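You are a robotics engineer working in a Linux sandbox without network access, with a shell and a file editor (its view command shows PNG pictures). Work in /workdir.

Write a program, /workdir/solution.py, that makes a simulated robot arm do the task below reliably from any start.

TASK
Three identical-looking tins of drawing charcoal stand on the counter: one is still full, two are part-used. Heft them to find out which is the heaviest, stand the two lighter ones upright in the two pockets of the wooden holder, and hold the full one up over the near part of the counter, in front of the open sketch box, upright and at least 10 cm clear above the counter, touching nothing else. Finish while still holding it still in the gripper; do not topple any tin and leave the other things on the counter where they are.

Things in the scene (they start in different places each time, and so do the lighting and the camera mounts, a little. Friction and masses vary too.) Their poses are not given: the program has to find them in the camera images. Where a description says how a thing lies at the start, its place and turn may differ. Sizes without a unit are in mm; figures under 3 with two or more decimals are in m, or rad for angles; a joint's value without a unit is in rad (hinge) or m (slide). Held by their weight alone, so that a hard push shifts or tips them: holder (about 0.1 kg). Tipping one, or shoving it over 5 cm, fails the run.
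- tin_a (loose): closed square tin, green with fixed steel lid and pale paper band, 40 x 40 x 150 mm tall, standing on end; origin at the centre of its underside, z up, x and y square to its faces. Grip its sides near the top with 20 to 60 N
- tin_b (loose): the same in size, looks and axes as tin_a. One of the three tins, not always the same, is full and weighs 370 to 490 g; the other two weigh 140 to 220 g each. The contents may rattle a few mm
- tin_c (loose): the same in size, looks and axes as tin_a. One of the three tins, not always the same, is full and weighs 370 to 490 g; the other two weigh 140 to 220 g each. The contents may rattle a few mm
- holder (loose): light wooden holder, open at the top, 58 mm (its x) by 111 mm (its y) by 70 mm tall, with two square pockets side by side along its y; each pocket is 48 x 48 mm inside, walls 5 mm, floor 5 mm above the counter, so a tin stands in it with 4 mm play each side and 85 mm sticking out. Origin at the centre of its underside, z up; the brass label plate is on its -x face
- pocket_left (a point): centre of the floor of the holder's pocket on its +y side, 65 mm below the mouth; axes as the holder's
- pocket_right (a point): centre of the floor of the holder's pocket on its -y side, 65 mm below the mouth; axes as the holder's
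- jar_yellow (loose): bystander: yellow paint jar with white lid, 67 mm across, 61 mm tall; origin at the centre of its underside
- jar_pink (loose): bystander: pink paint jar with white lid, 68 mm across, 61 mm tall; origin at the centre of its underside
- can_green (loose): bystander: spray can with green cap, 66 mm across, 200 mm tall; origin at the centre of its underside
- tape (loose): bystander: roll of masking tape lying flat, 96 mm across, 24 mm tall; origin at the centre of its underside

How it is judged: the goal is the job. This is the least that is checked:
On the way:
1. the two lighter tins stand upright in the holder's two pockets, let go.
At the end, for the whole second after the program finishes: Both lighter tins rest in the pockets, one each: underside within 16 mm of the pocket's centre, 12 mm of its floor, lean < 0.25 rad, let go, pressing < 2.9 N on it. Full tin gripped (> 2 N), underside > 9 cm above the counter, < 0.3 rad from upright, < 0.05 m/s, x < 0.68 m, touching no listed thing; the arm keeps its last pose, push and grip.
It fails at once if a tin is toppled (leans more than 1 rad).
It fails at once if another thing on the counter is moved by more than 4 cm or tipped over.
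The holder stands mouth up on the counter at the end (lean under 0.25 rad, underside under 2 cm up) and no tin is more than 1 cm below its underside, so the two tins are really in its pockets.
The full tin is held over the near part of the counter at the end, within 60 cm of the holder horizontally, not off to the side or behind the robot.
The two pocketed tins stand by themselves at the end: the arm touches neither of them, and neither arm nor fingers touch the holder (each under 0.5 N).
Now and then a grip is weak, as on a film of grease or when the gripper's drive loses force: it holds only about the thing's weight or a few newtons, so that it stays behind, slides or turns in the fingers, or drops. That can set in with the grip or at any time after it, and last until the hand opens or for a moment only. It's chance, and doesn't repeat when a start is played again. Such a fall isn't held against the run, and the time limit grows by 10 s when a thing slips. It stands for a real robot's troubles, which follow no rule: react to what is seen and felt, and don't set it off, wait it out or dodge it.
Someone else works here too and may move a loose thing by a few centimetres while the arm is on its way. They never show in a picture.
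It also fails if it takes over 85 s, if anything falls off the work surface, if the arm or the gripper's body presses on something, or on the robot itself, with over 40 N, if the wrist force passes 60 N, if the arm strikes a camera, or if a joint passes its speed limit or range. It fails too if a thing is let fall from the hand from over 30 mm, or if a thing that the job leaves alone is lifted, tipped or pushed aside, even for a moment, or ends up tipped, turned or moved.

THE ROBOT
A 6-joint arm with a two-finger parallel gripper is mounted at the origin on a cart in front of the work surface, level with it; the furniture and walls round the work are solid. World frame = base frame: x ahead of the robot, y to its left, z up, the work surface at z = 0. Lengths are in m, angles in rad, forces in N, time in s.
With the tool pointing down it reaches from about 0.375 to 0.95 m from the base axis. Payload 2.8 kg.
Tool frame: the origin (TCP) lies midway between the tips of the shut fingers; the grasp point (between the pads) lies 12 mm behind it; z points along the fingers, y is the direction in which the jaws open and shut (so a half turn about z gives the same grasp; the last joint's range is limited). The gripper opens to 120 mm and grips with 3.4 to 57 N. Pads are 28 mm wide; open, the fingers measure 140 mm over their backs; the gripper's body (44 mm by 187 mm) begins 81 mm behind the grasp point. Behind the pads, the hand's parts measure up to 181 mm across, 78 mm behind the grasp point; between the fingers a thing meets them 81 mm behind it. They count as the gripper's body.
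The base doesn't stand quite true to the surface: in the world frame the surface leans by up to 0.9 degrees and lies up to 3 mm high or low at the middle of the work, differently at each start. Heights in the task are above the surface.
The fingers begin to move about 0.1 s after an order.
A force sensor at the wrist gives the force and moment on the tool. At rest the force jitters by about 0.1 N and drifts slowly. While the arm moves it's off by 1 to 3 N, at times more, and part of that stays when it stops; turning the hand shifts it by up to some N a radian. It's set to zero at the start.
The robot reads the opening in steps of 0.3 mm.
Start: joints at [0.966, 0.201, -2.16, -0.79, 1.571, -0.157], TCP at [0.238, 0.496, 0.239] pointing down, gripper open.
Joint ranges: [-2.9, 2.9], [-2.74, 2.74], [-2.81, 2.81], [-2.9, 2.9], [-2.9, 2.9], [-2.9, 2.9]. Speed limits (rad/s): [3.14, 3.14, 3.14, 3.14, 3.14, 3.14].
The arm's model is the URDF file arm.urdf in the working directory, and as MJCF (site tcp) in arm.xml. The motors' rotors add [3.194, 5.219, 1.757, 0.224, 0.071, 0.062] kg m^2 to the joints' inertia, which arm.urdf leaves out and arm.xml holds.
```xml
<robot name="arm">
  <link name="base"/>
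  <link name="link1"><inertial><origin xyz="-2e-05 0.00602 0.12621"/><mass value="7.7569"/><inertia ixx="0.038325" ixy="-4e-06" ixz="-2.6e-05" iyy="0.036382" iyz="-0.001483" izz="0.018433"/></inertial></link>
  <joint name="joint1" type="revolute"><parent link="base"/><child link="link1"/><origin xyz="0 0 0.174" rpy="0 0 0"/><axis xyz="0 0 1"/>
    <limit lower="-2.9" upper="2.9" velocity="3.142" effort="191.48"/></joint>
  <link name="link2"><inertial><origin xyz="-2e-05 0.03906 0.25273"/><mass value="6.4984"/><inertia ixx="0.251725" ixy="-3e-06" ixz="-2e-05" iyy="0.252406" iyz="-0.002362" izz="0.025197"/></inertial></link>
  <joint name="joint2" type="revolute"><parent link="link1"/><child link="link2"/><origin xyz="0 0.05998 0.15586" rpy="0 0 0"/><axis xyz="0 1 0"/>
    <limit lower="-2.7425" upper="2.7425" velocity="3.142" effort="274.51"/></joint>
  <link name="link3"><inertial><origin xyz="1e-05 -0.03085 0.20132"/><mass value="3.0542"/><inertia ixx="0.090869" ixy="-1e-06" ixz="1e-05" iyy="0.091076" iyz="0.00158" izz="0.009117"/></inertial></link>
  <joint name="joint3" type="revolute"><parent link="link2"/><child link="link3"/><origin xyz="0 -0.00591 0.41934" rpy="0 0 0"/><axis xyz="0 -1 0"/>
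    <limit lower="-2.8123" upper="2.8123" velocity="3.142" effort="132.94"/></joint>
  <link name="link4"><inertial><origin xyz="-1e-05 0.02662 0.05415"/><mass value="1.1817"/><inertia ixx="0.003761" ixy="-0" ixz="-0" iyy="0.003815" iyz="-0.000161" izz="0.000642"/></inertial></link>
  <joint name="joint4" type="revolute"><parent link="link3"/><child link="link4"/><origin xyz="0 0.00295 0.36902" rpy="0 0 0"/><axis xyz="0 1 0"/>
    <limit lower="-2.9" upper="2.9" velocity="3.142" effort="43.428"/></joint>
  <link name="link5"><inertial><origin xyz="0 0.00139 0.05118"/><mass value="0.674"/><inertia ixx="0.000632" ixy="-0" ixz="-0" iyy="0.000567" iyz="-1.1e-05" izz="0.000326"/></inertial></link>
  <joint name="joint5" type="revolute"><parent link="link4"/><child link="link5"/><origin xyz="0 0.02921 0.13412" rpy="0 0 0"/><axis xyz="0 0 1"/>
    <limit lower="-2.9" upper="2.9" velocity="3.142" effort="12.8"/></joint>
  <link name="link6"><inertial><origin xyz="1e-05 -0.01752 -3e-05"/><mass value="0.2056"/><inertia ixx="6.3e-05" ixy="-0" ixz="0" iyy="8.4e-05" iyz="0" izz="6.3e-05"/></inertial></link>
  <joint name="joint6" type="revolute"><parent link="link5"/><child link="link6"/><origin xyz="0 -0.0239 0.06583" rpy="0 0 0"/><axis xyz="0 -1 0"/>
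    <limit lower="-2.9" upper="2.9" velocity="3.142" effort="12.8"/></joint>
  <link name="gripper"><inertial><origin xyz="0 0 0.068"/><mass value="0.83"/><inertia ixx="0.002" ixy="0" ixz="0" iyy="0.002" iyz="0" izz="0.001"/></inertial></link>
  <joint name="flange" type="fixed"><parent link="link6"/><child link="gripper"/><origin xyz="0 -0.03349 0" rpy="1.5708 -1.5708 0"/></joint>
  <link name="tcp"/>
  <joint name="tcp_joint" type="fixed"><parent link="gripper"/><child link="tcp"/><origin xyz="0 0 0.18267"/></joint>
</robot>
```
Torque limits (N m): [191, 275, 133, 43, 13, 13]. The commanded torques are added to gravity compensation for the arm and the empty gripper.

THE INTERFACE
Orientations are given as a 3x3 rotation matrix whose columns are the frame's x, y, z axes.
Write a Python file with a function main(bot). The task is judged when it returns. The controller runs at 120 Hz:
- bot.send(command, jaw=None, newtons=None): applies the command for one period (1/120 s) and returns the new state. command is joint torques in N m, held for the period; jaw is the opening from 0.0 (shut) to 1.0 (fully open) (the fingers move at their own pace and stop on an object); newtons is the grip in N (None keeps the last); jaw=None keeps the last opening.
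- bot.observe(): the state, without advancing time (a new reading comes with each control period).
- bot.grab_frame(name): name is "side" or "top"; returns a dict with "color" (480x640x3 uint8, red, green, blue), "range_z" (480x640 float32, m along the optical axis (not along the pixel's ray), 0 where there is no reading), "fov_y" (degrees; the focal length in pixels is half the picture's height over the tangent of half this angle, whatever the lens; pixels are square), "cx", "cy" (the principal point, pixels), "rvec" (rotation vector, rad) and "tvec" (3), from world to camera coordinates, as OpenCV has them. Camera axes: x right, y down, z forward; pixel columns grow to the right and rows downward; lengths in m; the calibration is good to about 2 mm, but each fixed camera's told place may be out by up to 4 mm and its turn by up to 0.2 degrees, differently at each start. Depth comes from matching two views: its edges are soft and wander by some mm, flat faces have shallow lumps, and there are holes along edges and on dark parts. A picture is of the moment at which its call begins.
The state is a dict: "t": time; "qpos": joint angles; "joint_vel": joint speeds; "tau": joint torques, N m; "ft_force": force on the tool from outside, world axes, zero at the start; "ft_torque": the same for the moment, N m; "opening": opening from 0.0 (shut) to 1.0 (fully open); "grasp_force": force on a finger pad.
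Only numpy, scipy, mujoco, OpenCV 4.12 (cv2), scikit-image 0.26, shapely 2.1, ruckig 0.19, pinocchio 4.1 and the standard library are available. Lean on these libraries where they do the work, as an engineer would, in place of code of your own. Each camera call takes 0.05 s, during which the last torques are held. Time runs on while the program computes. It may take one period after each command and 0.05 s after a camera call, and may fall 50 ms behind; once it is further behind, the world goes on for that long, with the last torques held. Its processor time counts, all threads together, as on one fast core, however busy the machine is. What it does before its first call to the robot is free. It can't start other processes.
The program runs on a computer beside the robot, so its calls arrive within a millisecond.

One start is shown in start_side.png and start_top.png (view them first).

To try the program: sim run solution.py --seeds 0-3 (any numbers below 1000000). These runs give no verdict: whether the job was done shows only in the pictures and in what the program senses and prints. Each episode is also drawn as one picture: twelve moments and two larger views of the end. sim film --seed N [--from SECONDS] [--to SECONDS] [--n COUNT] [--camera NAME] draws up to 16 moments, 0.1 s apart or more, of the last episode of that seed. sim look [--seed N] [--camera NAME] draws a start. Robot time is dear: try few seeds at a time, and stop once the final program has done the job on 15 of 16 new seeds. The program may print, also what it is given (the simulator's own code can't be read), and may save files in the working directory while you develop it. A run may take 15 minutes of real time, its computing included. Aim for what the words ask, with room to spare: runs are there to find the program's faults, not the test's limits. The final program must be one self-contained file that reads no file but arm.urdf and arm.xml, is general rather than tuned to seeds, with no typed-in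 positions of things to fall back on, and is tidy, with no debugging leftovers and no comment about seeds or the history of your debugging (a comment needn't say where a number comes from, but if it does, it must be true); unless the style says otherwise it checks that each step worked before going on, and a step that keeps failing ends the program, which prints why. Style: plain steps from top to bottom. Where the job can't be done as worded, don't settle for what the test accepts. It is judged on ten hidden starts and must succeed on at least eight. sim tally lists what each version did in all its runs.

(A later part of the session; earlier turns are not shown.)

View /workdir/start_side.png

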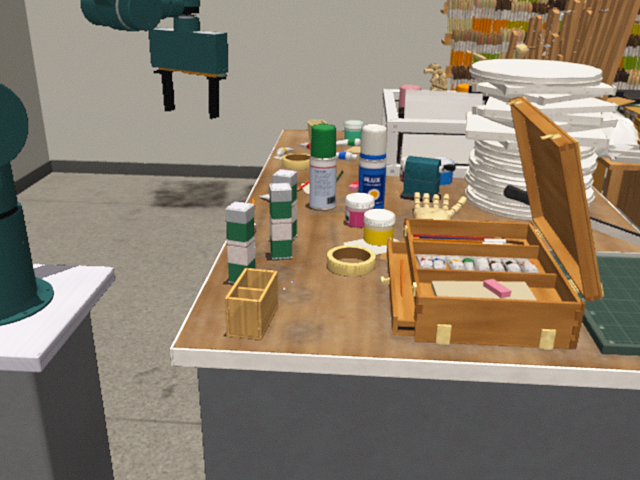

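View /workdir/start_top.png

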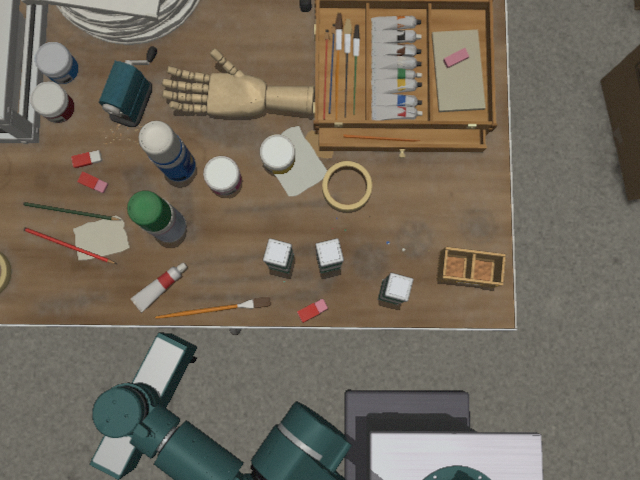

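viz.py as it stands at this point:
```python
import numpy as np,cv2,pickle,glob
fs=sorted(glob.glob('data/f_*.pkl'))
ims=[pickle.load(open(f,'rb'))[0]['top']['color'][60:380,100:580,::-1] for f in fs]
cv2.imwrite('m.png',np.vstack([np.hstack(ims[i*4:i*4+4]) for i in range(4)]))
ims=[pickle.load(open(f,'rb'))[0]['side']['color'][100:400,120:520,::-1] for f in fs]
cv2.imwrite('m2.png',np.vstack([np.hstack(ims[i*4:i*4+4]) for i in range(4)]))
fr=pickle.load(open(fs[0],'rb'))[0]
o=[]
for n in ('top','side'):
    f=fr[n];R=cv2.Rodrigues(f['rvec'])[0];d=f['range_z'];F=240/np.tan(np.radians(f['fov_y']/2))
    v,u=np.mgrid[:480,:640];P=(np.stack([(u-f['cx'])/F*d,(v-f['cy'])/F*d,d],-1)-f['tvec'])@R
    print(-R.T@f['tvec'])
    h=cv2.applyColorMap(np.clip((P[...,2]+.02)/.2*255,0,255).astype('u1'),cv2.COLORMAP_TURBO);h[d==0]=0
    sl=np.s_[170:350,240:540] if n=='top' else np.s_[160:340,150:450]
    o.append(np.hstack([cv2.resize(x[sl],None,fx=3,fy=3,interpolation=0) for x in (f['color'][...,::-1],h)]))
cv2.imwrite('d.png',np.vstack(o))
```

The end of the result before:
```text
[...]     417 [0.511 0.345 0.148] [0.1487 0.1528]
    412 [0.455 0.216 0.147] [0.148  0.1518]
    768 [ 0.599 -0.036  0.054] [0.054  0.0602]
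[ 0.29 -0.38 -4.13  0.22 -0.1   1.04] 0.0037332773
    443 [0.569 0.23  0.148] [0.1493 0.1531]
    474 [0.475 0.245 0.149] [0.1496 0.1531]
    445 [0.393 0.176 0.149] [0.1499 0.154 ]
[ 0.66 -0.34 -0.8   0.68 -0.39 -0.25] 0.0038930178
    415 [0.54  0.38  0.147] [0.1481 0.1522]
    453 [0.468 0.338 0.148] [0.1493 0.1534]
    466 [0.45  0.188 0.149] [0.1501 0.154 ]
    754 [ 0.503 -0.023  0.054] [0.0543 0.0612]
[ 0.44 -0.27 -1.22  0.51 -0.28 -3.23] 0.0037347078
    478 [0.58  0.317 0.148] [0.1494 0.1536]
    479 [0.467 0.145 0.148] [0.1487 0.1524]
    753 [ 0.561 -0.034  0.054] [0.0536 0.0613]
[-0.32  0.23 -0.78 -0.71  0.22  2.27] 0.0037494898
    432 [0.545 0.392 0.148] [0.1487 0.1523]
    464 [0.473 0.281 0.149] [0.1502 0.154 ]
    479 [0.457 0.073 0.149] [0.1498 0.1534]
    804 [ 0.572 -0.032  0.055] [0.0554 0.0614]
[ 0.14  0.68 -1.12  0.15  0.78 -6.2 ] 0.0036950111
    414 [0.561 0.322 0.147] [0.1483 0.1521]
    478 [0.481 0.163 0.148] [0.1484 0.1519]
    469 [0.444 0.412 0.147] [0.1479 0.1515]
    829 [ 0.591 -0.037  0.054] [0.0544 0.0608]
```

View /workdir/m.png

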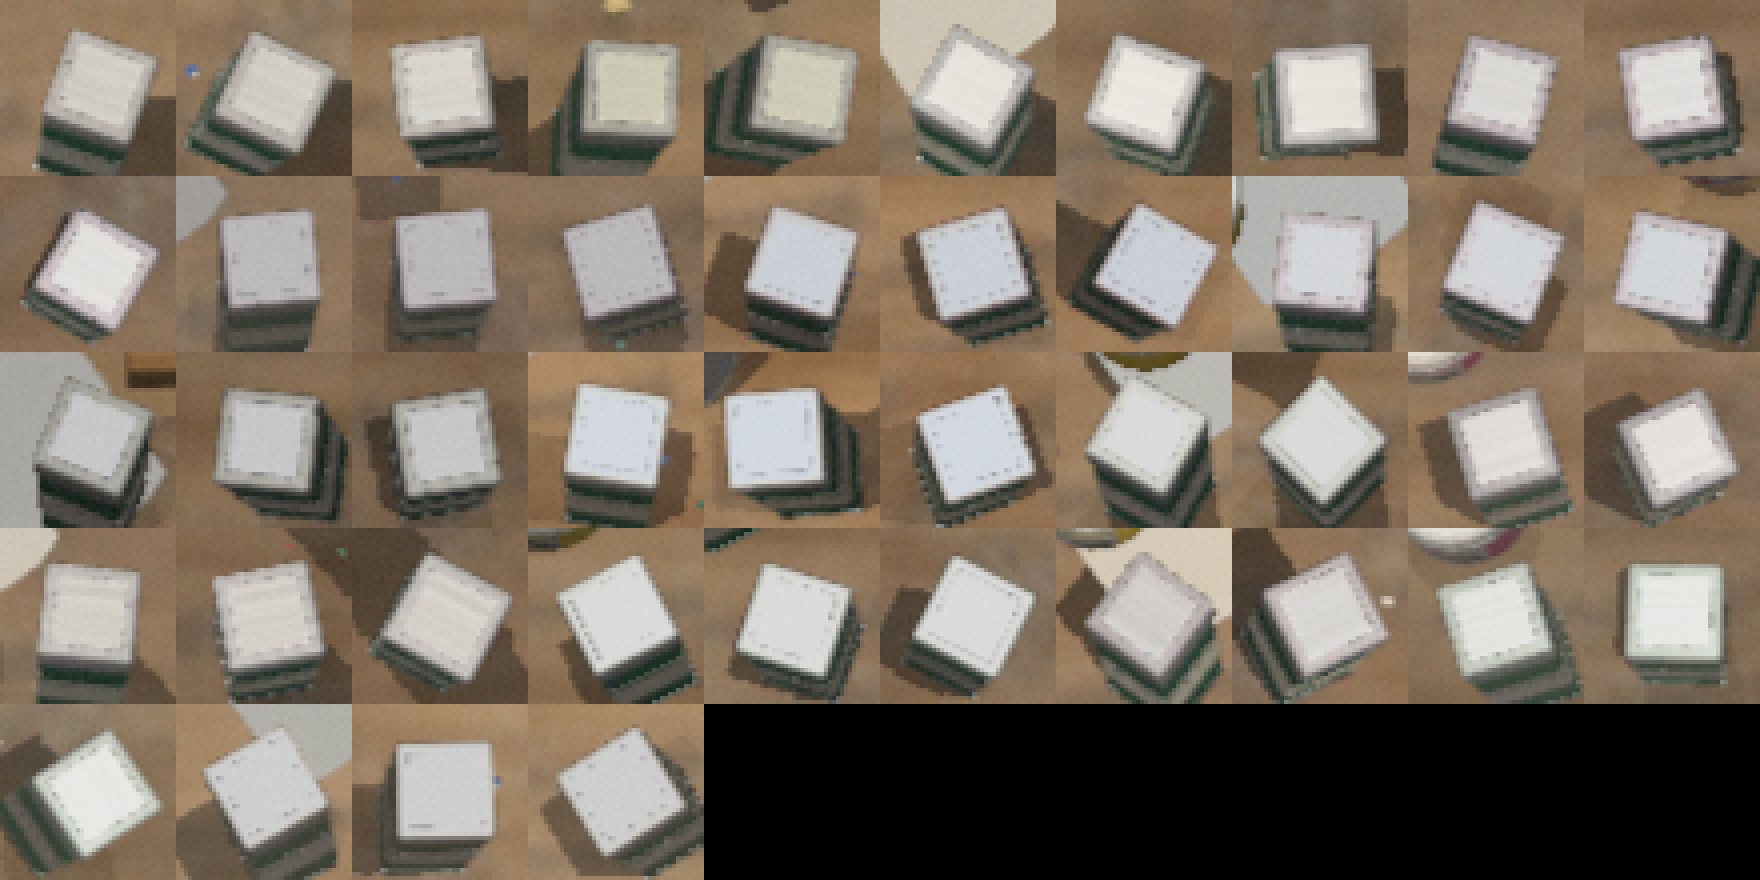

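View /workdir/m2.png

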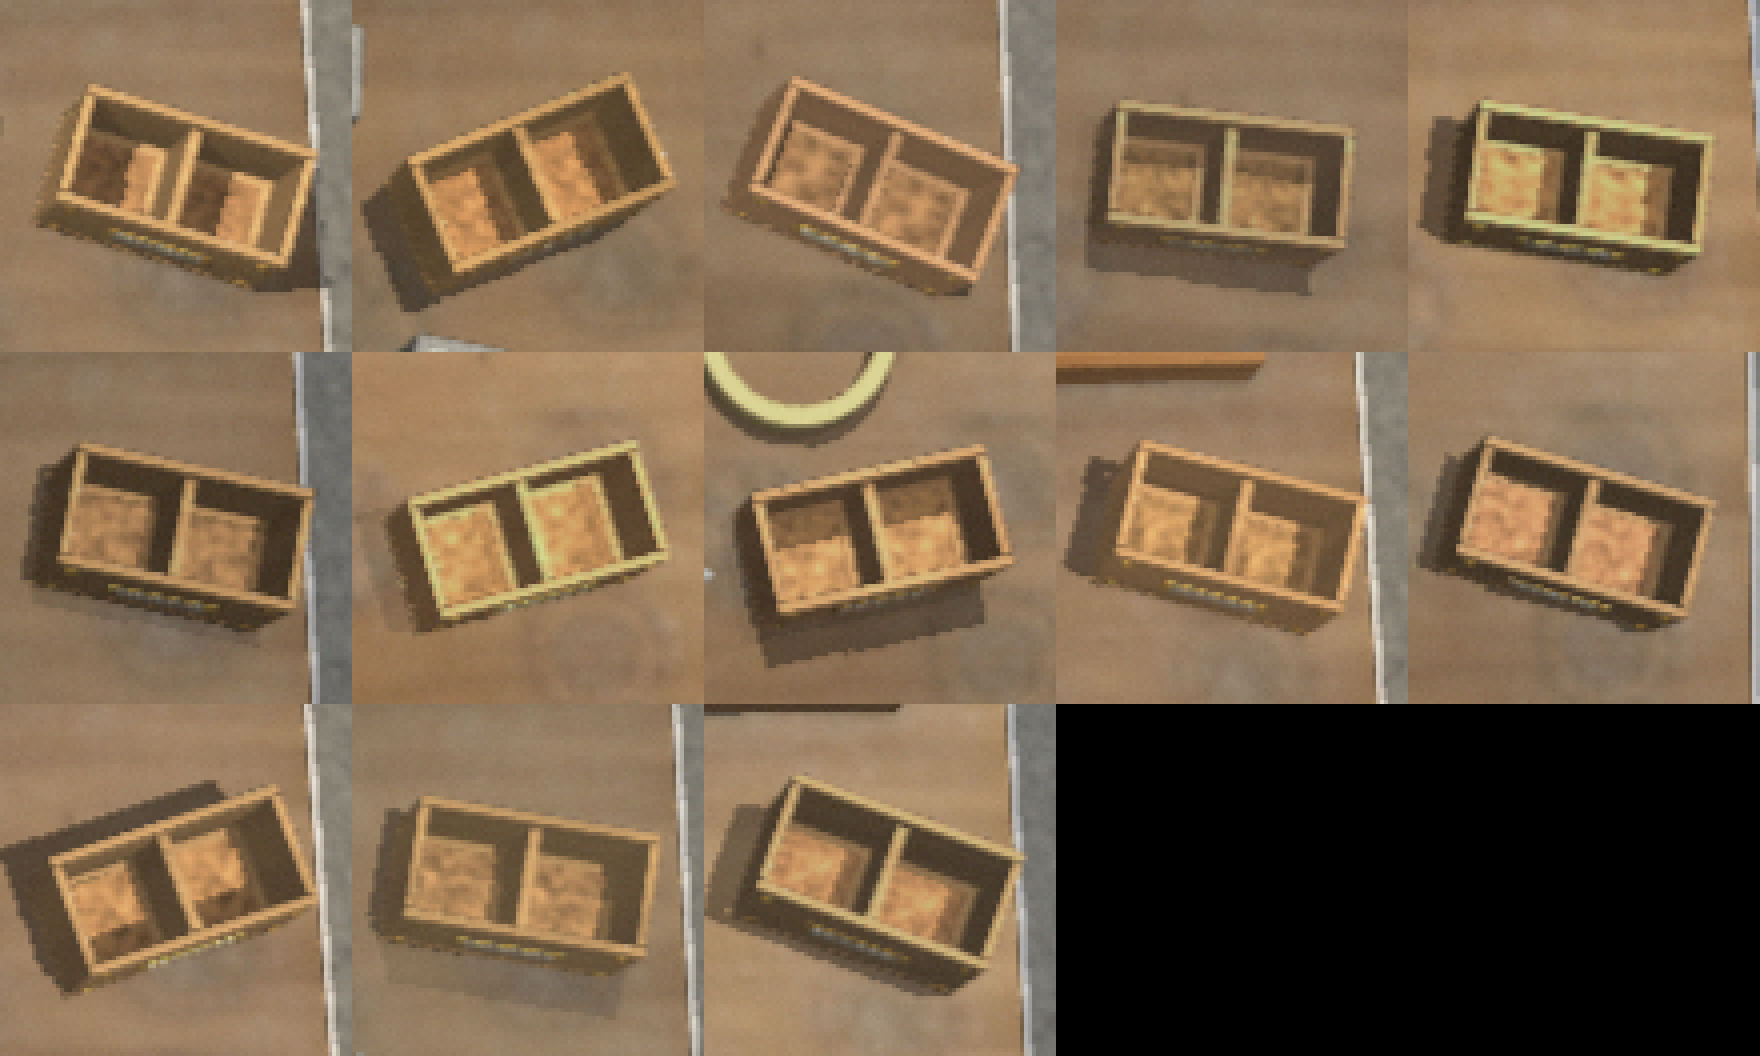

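```bash
cd /workdir; cat > p0.py <<'E'
"""Heft three tins, stand the two lighter ones in the holder and hold up the full one.

Poses are (x, y, yaw) and heights are in the counter frame: the base frame, levelled to the counter.
"""
from collections import deque

import cv2
import mujoco
import numpy as np
from scipy import ndimage
from scipy.spatial.transform import Rotation

DT = 1 / 120
TIN_W, TIN_H = 0.040, 0.150
HOLDER_X, HOLDER_Y, HOLDER_H, WALL, POCKET = 0.058, 0.111, 0.070, 0.005, 0.048
ZONE_LO, ZONE_HI = np.array([0.30, -0.25]), np.array([0.72, 0.70])  # near part of the counter
CELL = 0.003  # grid of the maps made of that zone


class Failure(Exception):
    """A step that could not be done."""


def turn(yaw):
    return np.array([[np.cos(yaw), -np.sin(yaw)], [np.sin(yaw), np.cos(yaw)]])


def wrap(angle, period):
    return (angle + period / 2) % period - period / 2


E
cat > p1.py <<'E'
# ---------------------------------------------------------------- seeing

class View:
    """One camera picture, with its geometry in the frame given by rot and origin."""

    def __init__(self, frame, rot=np.eye(3), origin=np.zeros(3)):
        world_to_camera = cv2.Rodrigues(np.asarray(frame["rvec"], float))[0]
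        self.rot = world_to_camera @ rot
        self.shift = world_to_camera @ origin + frame["tvec"]
        self.color, self.depth = frame["color"], frame["range_z"]
        self.focal = self.depth.shape[0] / 2 / np.tan(np.radians(frame["fov_y"]) / 2)
        self.centre = np.array([frame["cx"], frame["cy"]])

    def project(self, xy, z):
        """Pixels and depths of the points (xy, z)."""
        p = xy @ self.rot[:, :2].T + np.multiply.outer(z, self.rot[:, 2]) + self.shift
        return p[..., :2] / p[..., 2:] * self.focal + self.centre, p[..., 2]

    def sample(self, image, xy, z, how=cv2.INTER_LINEAR):
        """Values of an image at a 2-D array of points."""
        return cv2.remap(image, self.project(xy, z)[0].astype(np.float32), None, how)

    def cloud(self, step=1):
        """Points per pixel, NaN where there is no reading."""
        depth = self.depth[::step, ::step]
        depth = np.where(depth > 0, depth, np.nan)
        u = (np.arange(0, self.depth.shape[1], step) - self.centre[0]) / self.focal
        v = (np.arange(0, self.depth.shape[0], step) - self.centre[1]) / self.focal
        return (np.dstack([u * depth, v[:, None] * depth, depth]) - self.shift) @ self.rot


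def in_zone(points):
    return np.all((points[..., :2] > ZONE_LO) & (points[..., :2] < ZONE_HI), axis=-1)


def find_counter(views):
    """Rotation and origin of the counter frame, from a plane fitted to the first view."""
    p = views.cloud(3).reshape(-1, 3)
    p = p[in_zone(p) & (np.abs(p[:, 2]) < 0.03)]
    if len(p) < 1000:
        raise Failure("the counter is not in view")
    a = np.c_[p[:, :2], np.ones(len(p))]
    plane = np.array([0, 0, np.median(p[:, 2])])
    for tolerance in (0.015, 0.010, 0.008, 0.008):
        near = np.abs(a @ plane - p[:, 2]) < tolerance
        plane = np.linalg.lstsq(a[near], p[near, 2], rcond=None)[0]
    rot = Rotation.align_vectors([[-plane[0], -plane[1], 1]], [[0, 0, 1]])[0].as_matrix()
    return rot, np.array([0, 0, plane[2]])


def outline(size_x, size_y, spacing=0.005):
    """Points along the sides of a rectangle, short of its corners, and their outward normals."""
    points, normals = [], []
    for normal, half, length in (((1, 0), size_x / 2, size_y), ((-1, 0), size_x / 2, size_y),
                                 ((0, 1), size_y / 2, size_x), ((0, -1), size_y / 2, size_x)):
        for s in np.linspace(-1, 1, round(length / spacing)) * (length / 2 - 0.004):
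            points.append(half * np.array(normal) + s * np.array(normal[::-1]))
            normals.append(normal)
    return np.array(points), np.array(normals, float)


def best_pose(score, pose, stages):
    """Coarse-to-fine grid search. score gets a function that lays model points out at every pose."""
    for reach, swing, n_xy, n_yaw in stages:
        xy = np.linspace(-reach, reach, n_xy)
        grid = np.meshgrid(xy, xy, np.linspace(-swing, swing, n_yaw))
        poses = pose + np.stack(grid, -1).reshape(-1, 3)
        spin, place = np.exp(1j * poses[:, 2:]), poses[:, :1] + 1j * poses[:, 1:2]

        def lay(points):
            z = place + spin * (points[:, 0] + 1j * points[:, 1])
            return np.dstack([z.real, z.imag])

        scores = score(lay)
        pose = poses[np.argmax(scores)]
    return pose, scores.max()


def find_tins(view, cloud, lid_z=TIN_H):
    """Poses of the upright tins: patches at lid height, refined on the lid's edges in colour."""
    height = cloud[..., 2]
    taller = cv2.dilate((height > lid_z + 0.025).astype(np.uint8), np.ones((9, 9), np.uint8)) > 0
    level = (np.abs(height - lid_z) < 0.015) & in_zone(cloud) & ~taller
    level = cv2.morphologyEx(level.astype(np.uint8), cv2.MORPH_CLOSE, np.ones((3, 3), np.uint8))
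    level = cv2.morphologyEx(level, cv2.MORPH_OPEN, np.ones((9, 9), np.uint8))
    count, labels = cv2.connectedComponents(level)
    color = view.color.astype(np.float32)
    edge, normal = outline(TIN_W, TIN_W)

    def contrast(lay):
        inner, outer = (view.sample(color, lay(edge + s * normal), lid_z) for s in (-0.0012, 0.0012))
        return np.sqrt(np.abs(inner - outer).sum(-1)).mean(-1)

    tins = []
    for label in range(1, count):
        patch = cloud[labels == label]
        area = len(patch) * (view.project(np.nanmean(patch[:, :2], 0), lid_z)[1] / view.focal) ** 2
        if 0.35 < area / TIN_W ** 2 < 1.6:
            pose, _ = best_pose(contrast, np.r_[np.nanmean(patch[:, :2], 0), 0],
                                [(0.009, 0.72, 10, 12), (0.002, 0.1, 5, 7), (0.0007, 0.024, 5, 7)])
            tins.append(pose)
    return tins


def find_holder(view, cloud):
    """Pose of the holder: its figure of eight is matched in depth, then its bright rim in colour."""
    height = cloud[..., 2].astype(np.float32)
    hidden = cv2.dilate((height > HOLDER_H + 0.02).astype(np.uint8), np.ones((5, 5), np.uint8))
    raised = np.nan_to_num(np.clip((height - 0.035) / 0.02, -1, 1)) * (1 - hidden)
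    cells = np.dstack(np.meshgrid(*(np.arange(lo, hi, CELL) for lo, hi in zip(ZONE_LO, ZONE_HI)),
                                  indexing="ij"))
    plan = view.sample(raised, cells, HOLDER_H - 0.012)
    half = 26
    patch = np.dstack(np.mgrid[-half:half + 1, -half:half + 1]) * CELL
    matches = []
    for yaw in np.linspace(-np.pi / 2, np.pi / 2, 18, endpoint=False):
        x, y = np.moveaxis(np.abs(patch @ turn(yaw)), -1, 0)
        off_wall = np.abs(np.maximum(x, np.abs(y - (POCKET + WALL) / 2)) - (POCKET + WALL) / 2)
        wall = off_wall < 0.004
        gap = (off_wall > 0.011) & (x < HOLDER_X / 2 + 0.016) & (y < HOLDER_Y / 2 + 0.016)
        template = (wall / wall.sum() - gap / gap.sum()).astype(np.float32) / 2
        _, match, _, (j, i) = cv2.minMaxLoc(cv2.matchTemplate(plan, template, cv2.TM_CCORR))
        matches.append((match, *cells[i + half, j + half], yaw))
    match, *pose = max(matches)
    if match < 0.35:
        return None

    light = view.color[..., :2].astype(np.float32).sum(-1)
    light[hidden > 0] = np.nan
    rim, normal = outline(HOLDER_X - WALL, HOLDER_Y - WALL)

    def ridge(lay):
        inner, top, outer = (view.sample(light, lay(rim + s * WALL * normal), HOLDER_H)
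                             for s in (-0.8, 0, 0.8))
        steps = np.tanh((top - inner) / 80) + np.tanh((top - outer) / 80)
        return np.nan_to_num(steps).mean(-1)

    pose, s = best_pose(ridge, np.array(pose),
                        [(0.008, 0.14, 9, 9), (0.002, 0.03, 5, 5), (0.0007, 0.01, 5, 5)])
    if DEBUG: print('holder', round(match,2), round(s,2), np.round(pose-max(matches)[1:],4))
    return pose


E
cat > t2.py <<'E'
DEBUG=1
exec(open('p0.py').read()+open('p1.py').read())
import pickle,glob,time
cv2.setNumThreads(1)
fs=sorted(glob.glob('data/f_*.pkl'));T=[];H=[]
def crop(v,pose,sx,sy,z,r,S):
    u=v.project(pose[:2],z)[0].astype(int);k=S/(2*r)
    im=cv2.resize(np.ascontiguousarray(v.color[u[1]-r:u[1]+r,u[0]-r:u[0]+r,::-1]),(S,S),interpolation=cv2.INTER_CUBIC)
    c=np.array([[1,1],[1,-1],[-1,-1],[-1,1]])*[sx/2,sy/2]@turn(pose[2]).T+pose[:2]
    p=(v.project(c,z)[0]-u+r+.5)*k-.5
    cv2.polylines(im,[np.round(p).astype(np.int32)],True,(0,0,255));return im
for f in fs:
    fr=pickle.load(open(f,'rb'))
    R,o=find_counter(View(fr[0]['top']));res=[]
    for i in (0,1):
        t0=time.time();v=View(fr[i]['top'],R,o);P=v.cloud();t1=time.time();tins=find_tins(v,P);t2=time.time();h=find_holder(v,P);t3=time.time()
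        res.append(np.array(tins+[h]))
    print(len(tins),np.round([t1-t0,t2-t1,t3-t2],3),np.abs(res[0]-res[1]).max(0).round(4))
    for t in tins:T.append(crop(v,t,.04,.04,.15,22,176))
    H.append(crop(v,h,HOLDER_X-WALL,HOLDER_Y-WALL,.07,44,352))
def grid(L,w):
    L=L+[L[0]*0]*(-len(L)%w);return np.vstack([np.hstack(L[i:i+w]) for i in range(0,len(L),w)])
cv2.imwrite('m.png',grid(T,10));cv2.imwrite('m2.png',grid(H,4))
E
python3 t2.py
```

View /workdir/m.png

View /workdir/m2.png

```text
holder 0.81 1.85 [-0.0007 -0.0026  0.025 ]
holder 0.82 1.84 [-0.0007  0.0004  0.025 ]
3 [0.011 0.047 0.057] [0.0003 0.0002 0.008 ]
holder 0.76 1.68 [ 0.0017 -0.0026  0.01  ]
holder 0.78 1.68 [ 0.0017 -0.0026  0.01  ]
3 [0.01  0.049 0.06 ] [0.0001 0.0002 0.008 ]
holder 0.81 1.79 [-0.0013 -0.0004 -0.035 ]
holder 0.76 1.8 [-0.0013 -0.0004 -0.035 ]
3 [0.011 0.059 0.058] [0.0001 0.0004 0.008 ]
holder 0.75 1.83 [ 0.0006 -0.002   0.065 ]
holder 0.7 1.83 [ 0.0006 -0.002   0.065 ]
3 [0.013 0.051 0.049] [0.0002 0.0001 0.008 ]
holder 0.82 1.64 [-0.0003  0.      0.075 ]
holder 0.79 1.64 [-0.0003  0.      0.075 ]
3 [0.009 0.047 0.047] [0.0001 0.0002 0.008 ]
holder 0.85 1.66 [ 0.002  -0.0007  0.    ]
holder 0.86 1.67 [ 0.002  -0.0007  0.    ]
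3 [0.009 0.052 0.053] [0.0002 0.0002 0.008 ]
holder 0.77 1.8 [ 0.0003 -0.0004  0.01  ]
holder 0.75 1.79 [ 0.0003 -0.0004  0.01  ]
3 [0.01  0.052 0.051] [0.0002 0.0003 0.0173]
holder 0.77 1.65 [-0.001 -0.001 -0.045]
holder 0.8 1.65 [-0.001 -0.001 -0.045]
3 [0.012 0.05  0.05 ] [0.0001 0.0002 0.008 ]
holder 0.73 1.71 [ 0.0007 -0.0027 -0.12  ]
holder 0.73 1.71 [ 0.0007 -0.0027  0.055 ]
3 [0.008 0.05  0.054] [0.0001 0.0001 0.008 ]
holder 0.78 1.67 [ 0.0017 -0.0017  0.045 ]
holder 0.74 1.67 [ 0.0017 -0.0017  0.045 ]
3 [0.014 0.053 0.047] [0.0001 0.0002 0.008 ]
holder 0.77 1.72 [-0.0003 -0.001  -0.11  ]
holder 0.77 1.72 [-0.0003 -0.001  -0.11  ]
3 [0.008 0.046 0.041] [0.0001 0.0001 0.    ]
holder 0.82 1.88 [-0.001 -0.002 -0.035]
holder 0.85 1.88 [-0.001 -0.002 -0.035]
3 [0.009 0.047 0.044] [0.0002 0.0002 0.016 ]
holder 0.78 1.6 [-0.0003 -0.003   0.095 ]
holder 0.79 1.61 [-0.0003 -0.003   0.095 ]
3 [0.009 0.05  0.045] [0.0001 0.0002 0.008 ]
holder 0.75 1.76 [ 0.002  -0.0014 -0.055 ]
holder 0.73 1.76 [-0.001  -0.0014 -0.055 ]
3 [0.012 0.054 0.055] [0.0002 0.0002 0.008 ]
holder 0.78 1.52 [ 0.     -0.0014 -0.015 ]
holder 0.86 1.52 [ 0.     -0.0014 -0.02  ]
3 [0.012 0.05  0.045] [0.0001 0.0001 0.0093]
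holder 0.82 1.6 [ 0.0027 -0.003  -0.01  ]
holder 0.82 1.6 [-0.0003 -0.003  -0.01  ]
3 [0.008 0.048 0.051] [0.0003 0.0001 0.0013]
```

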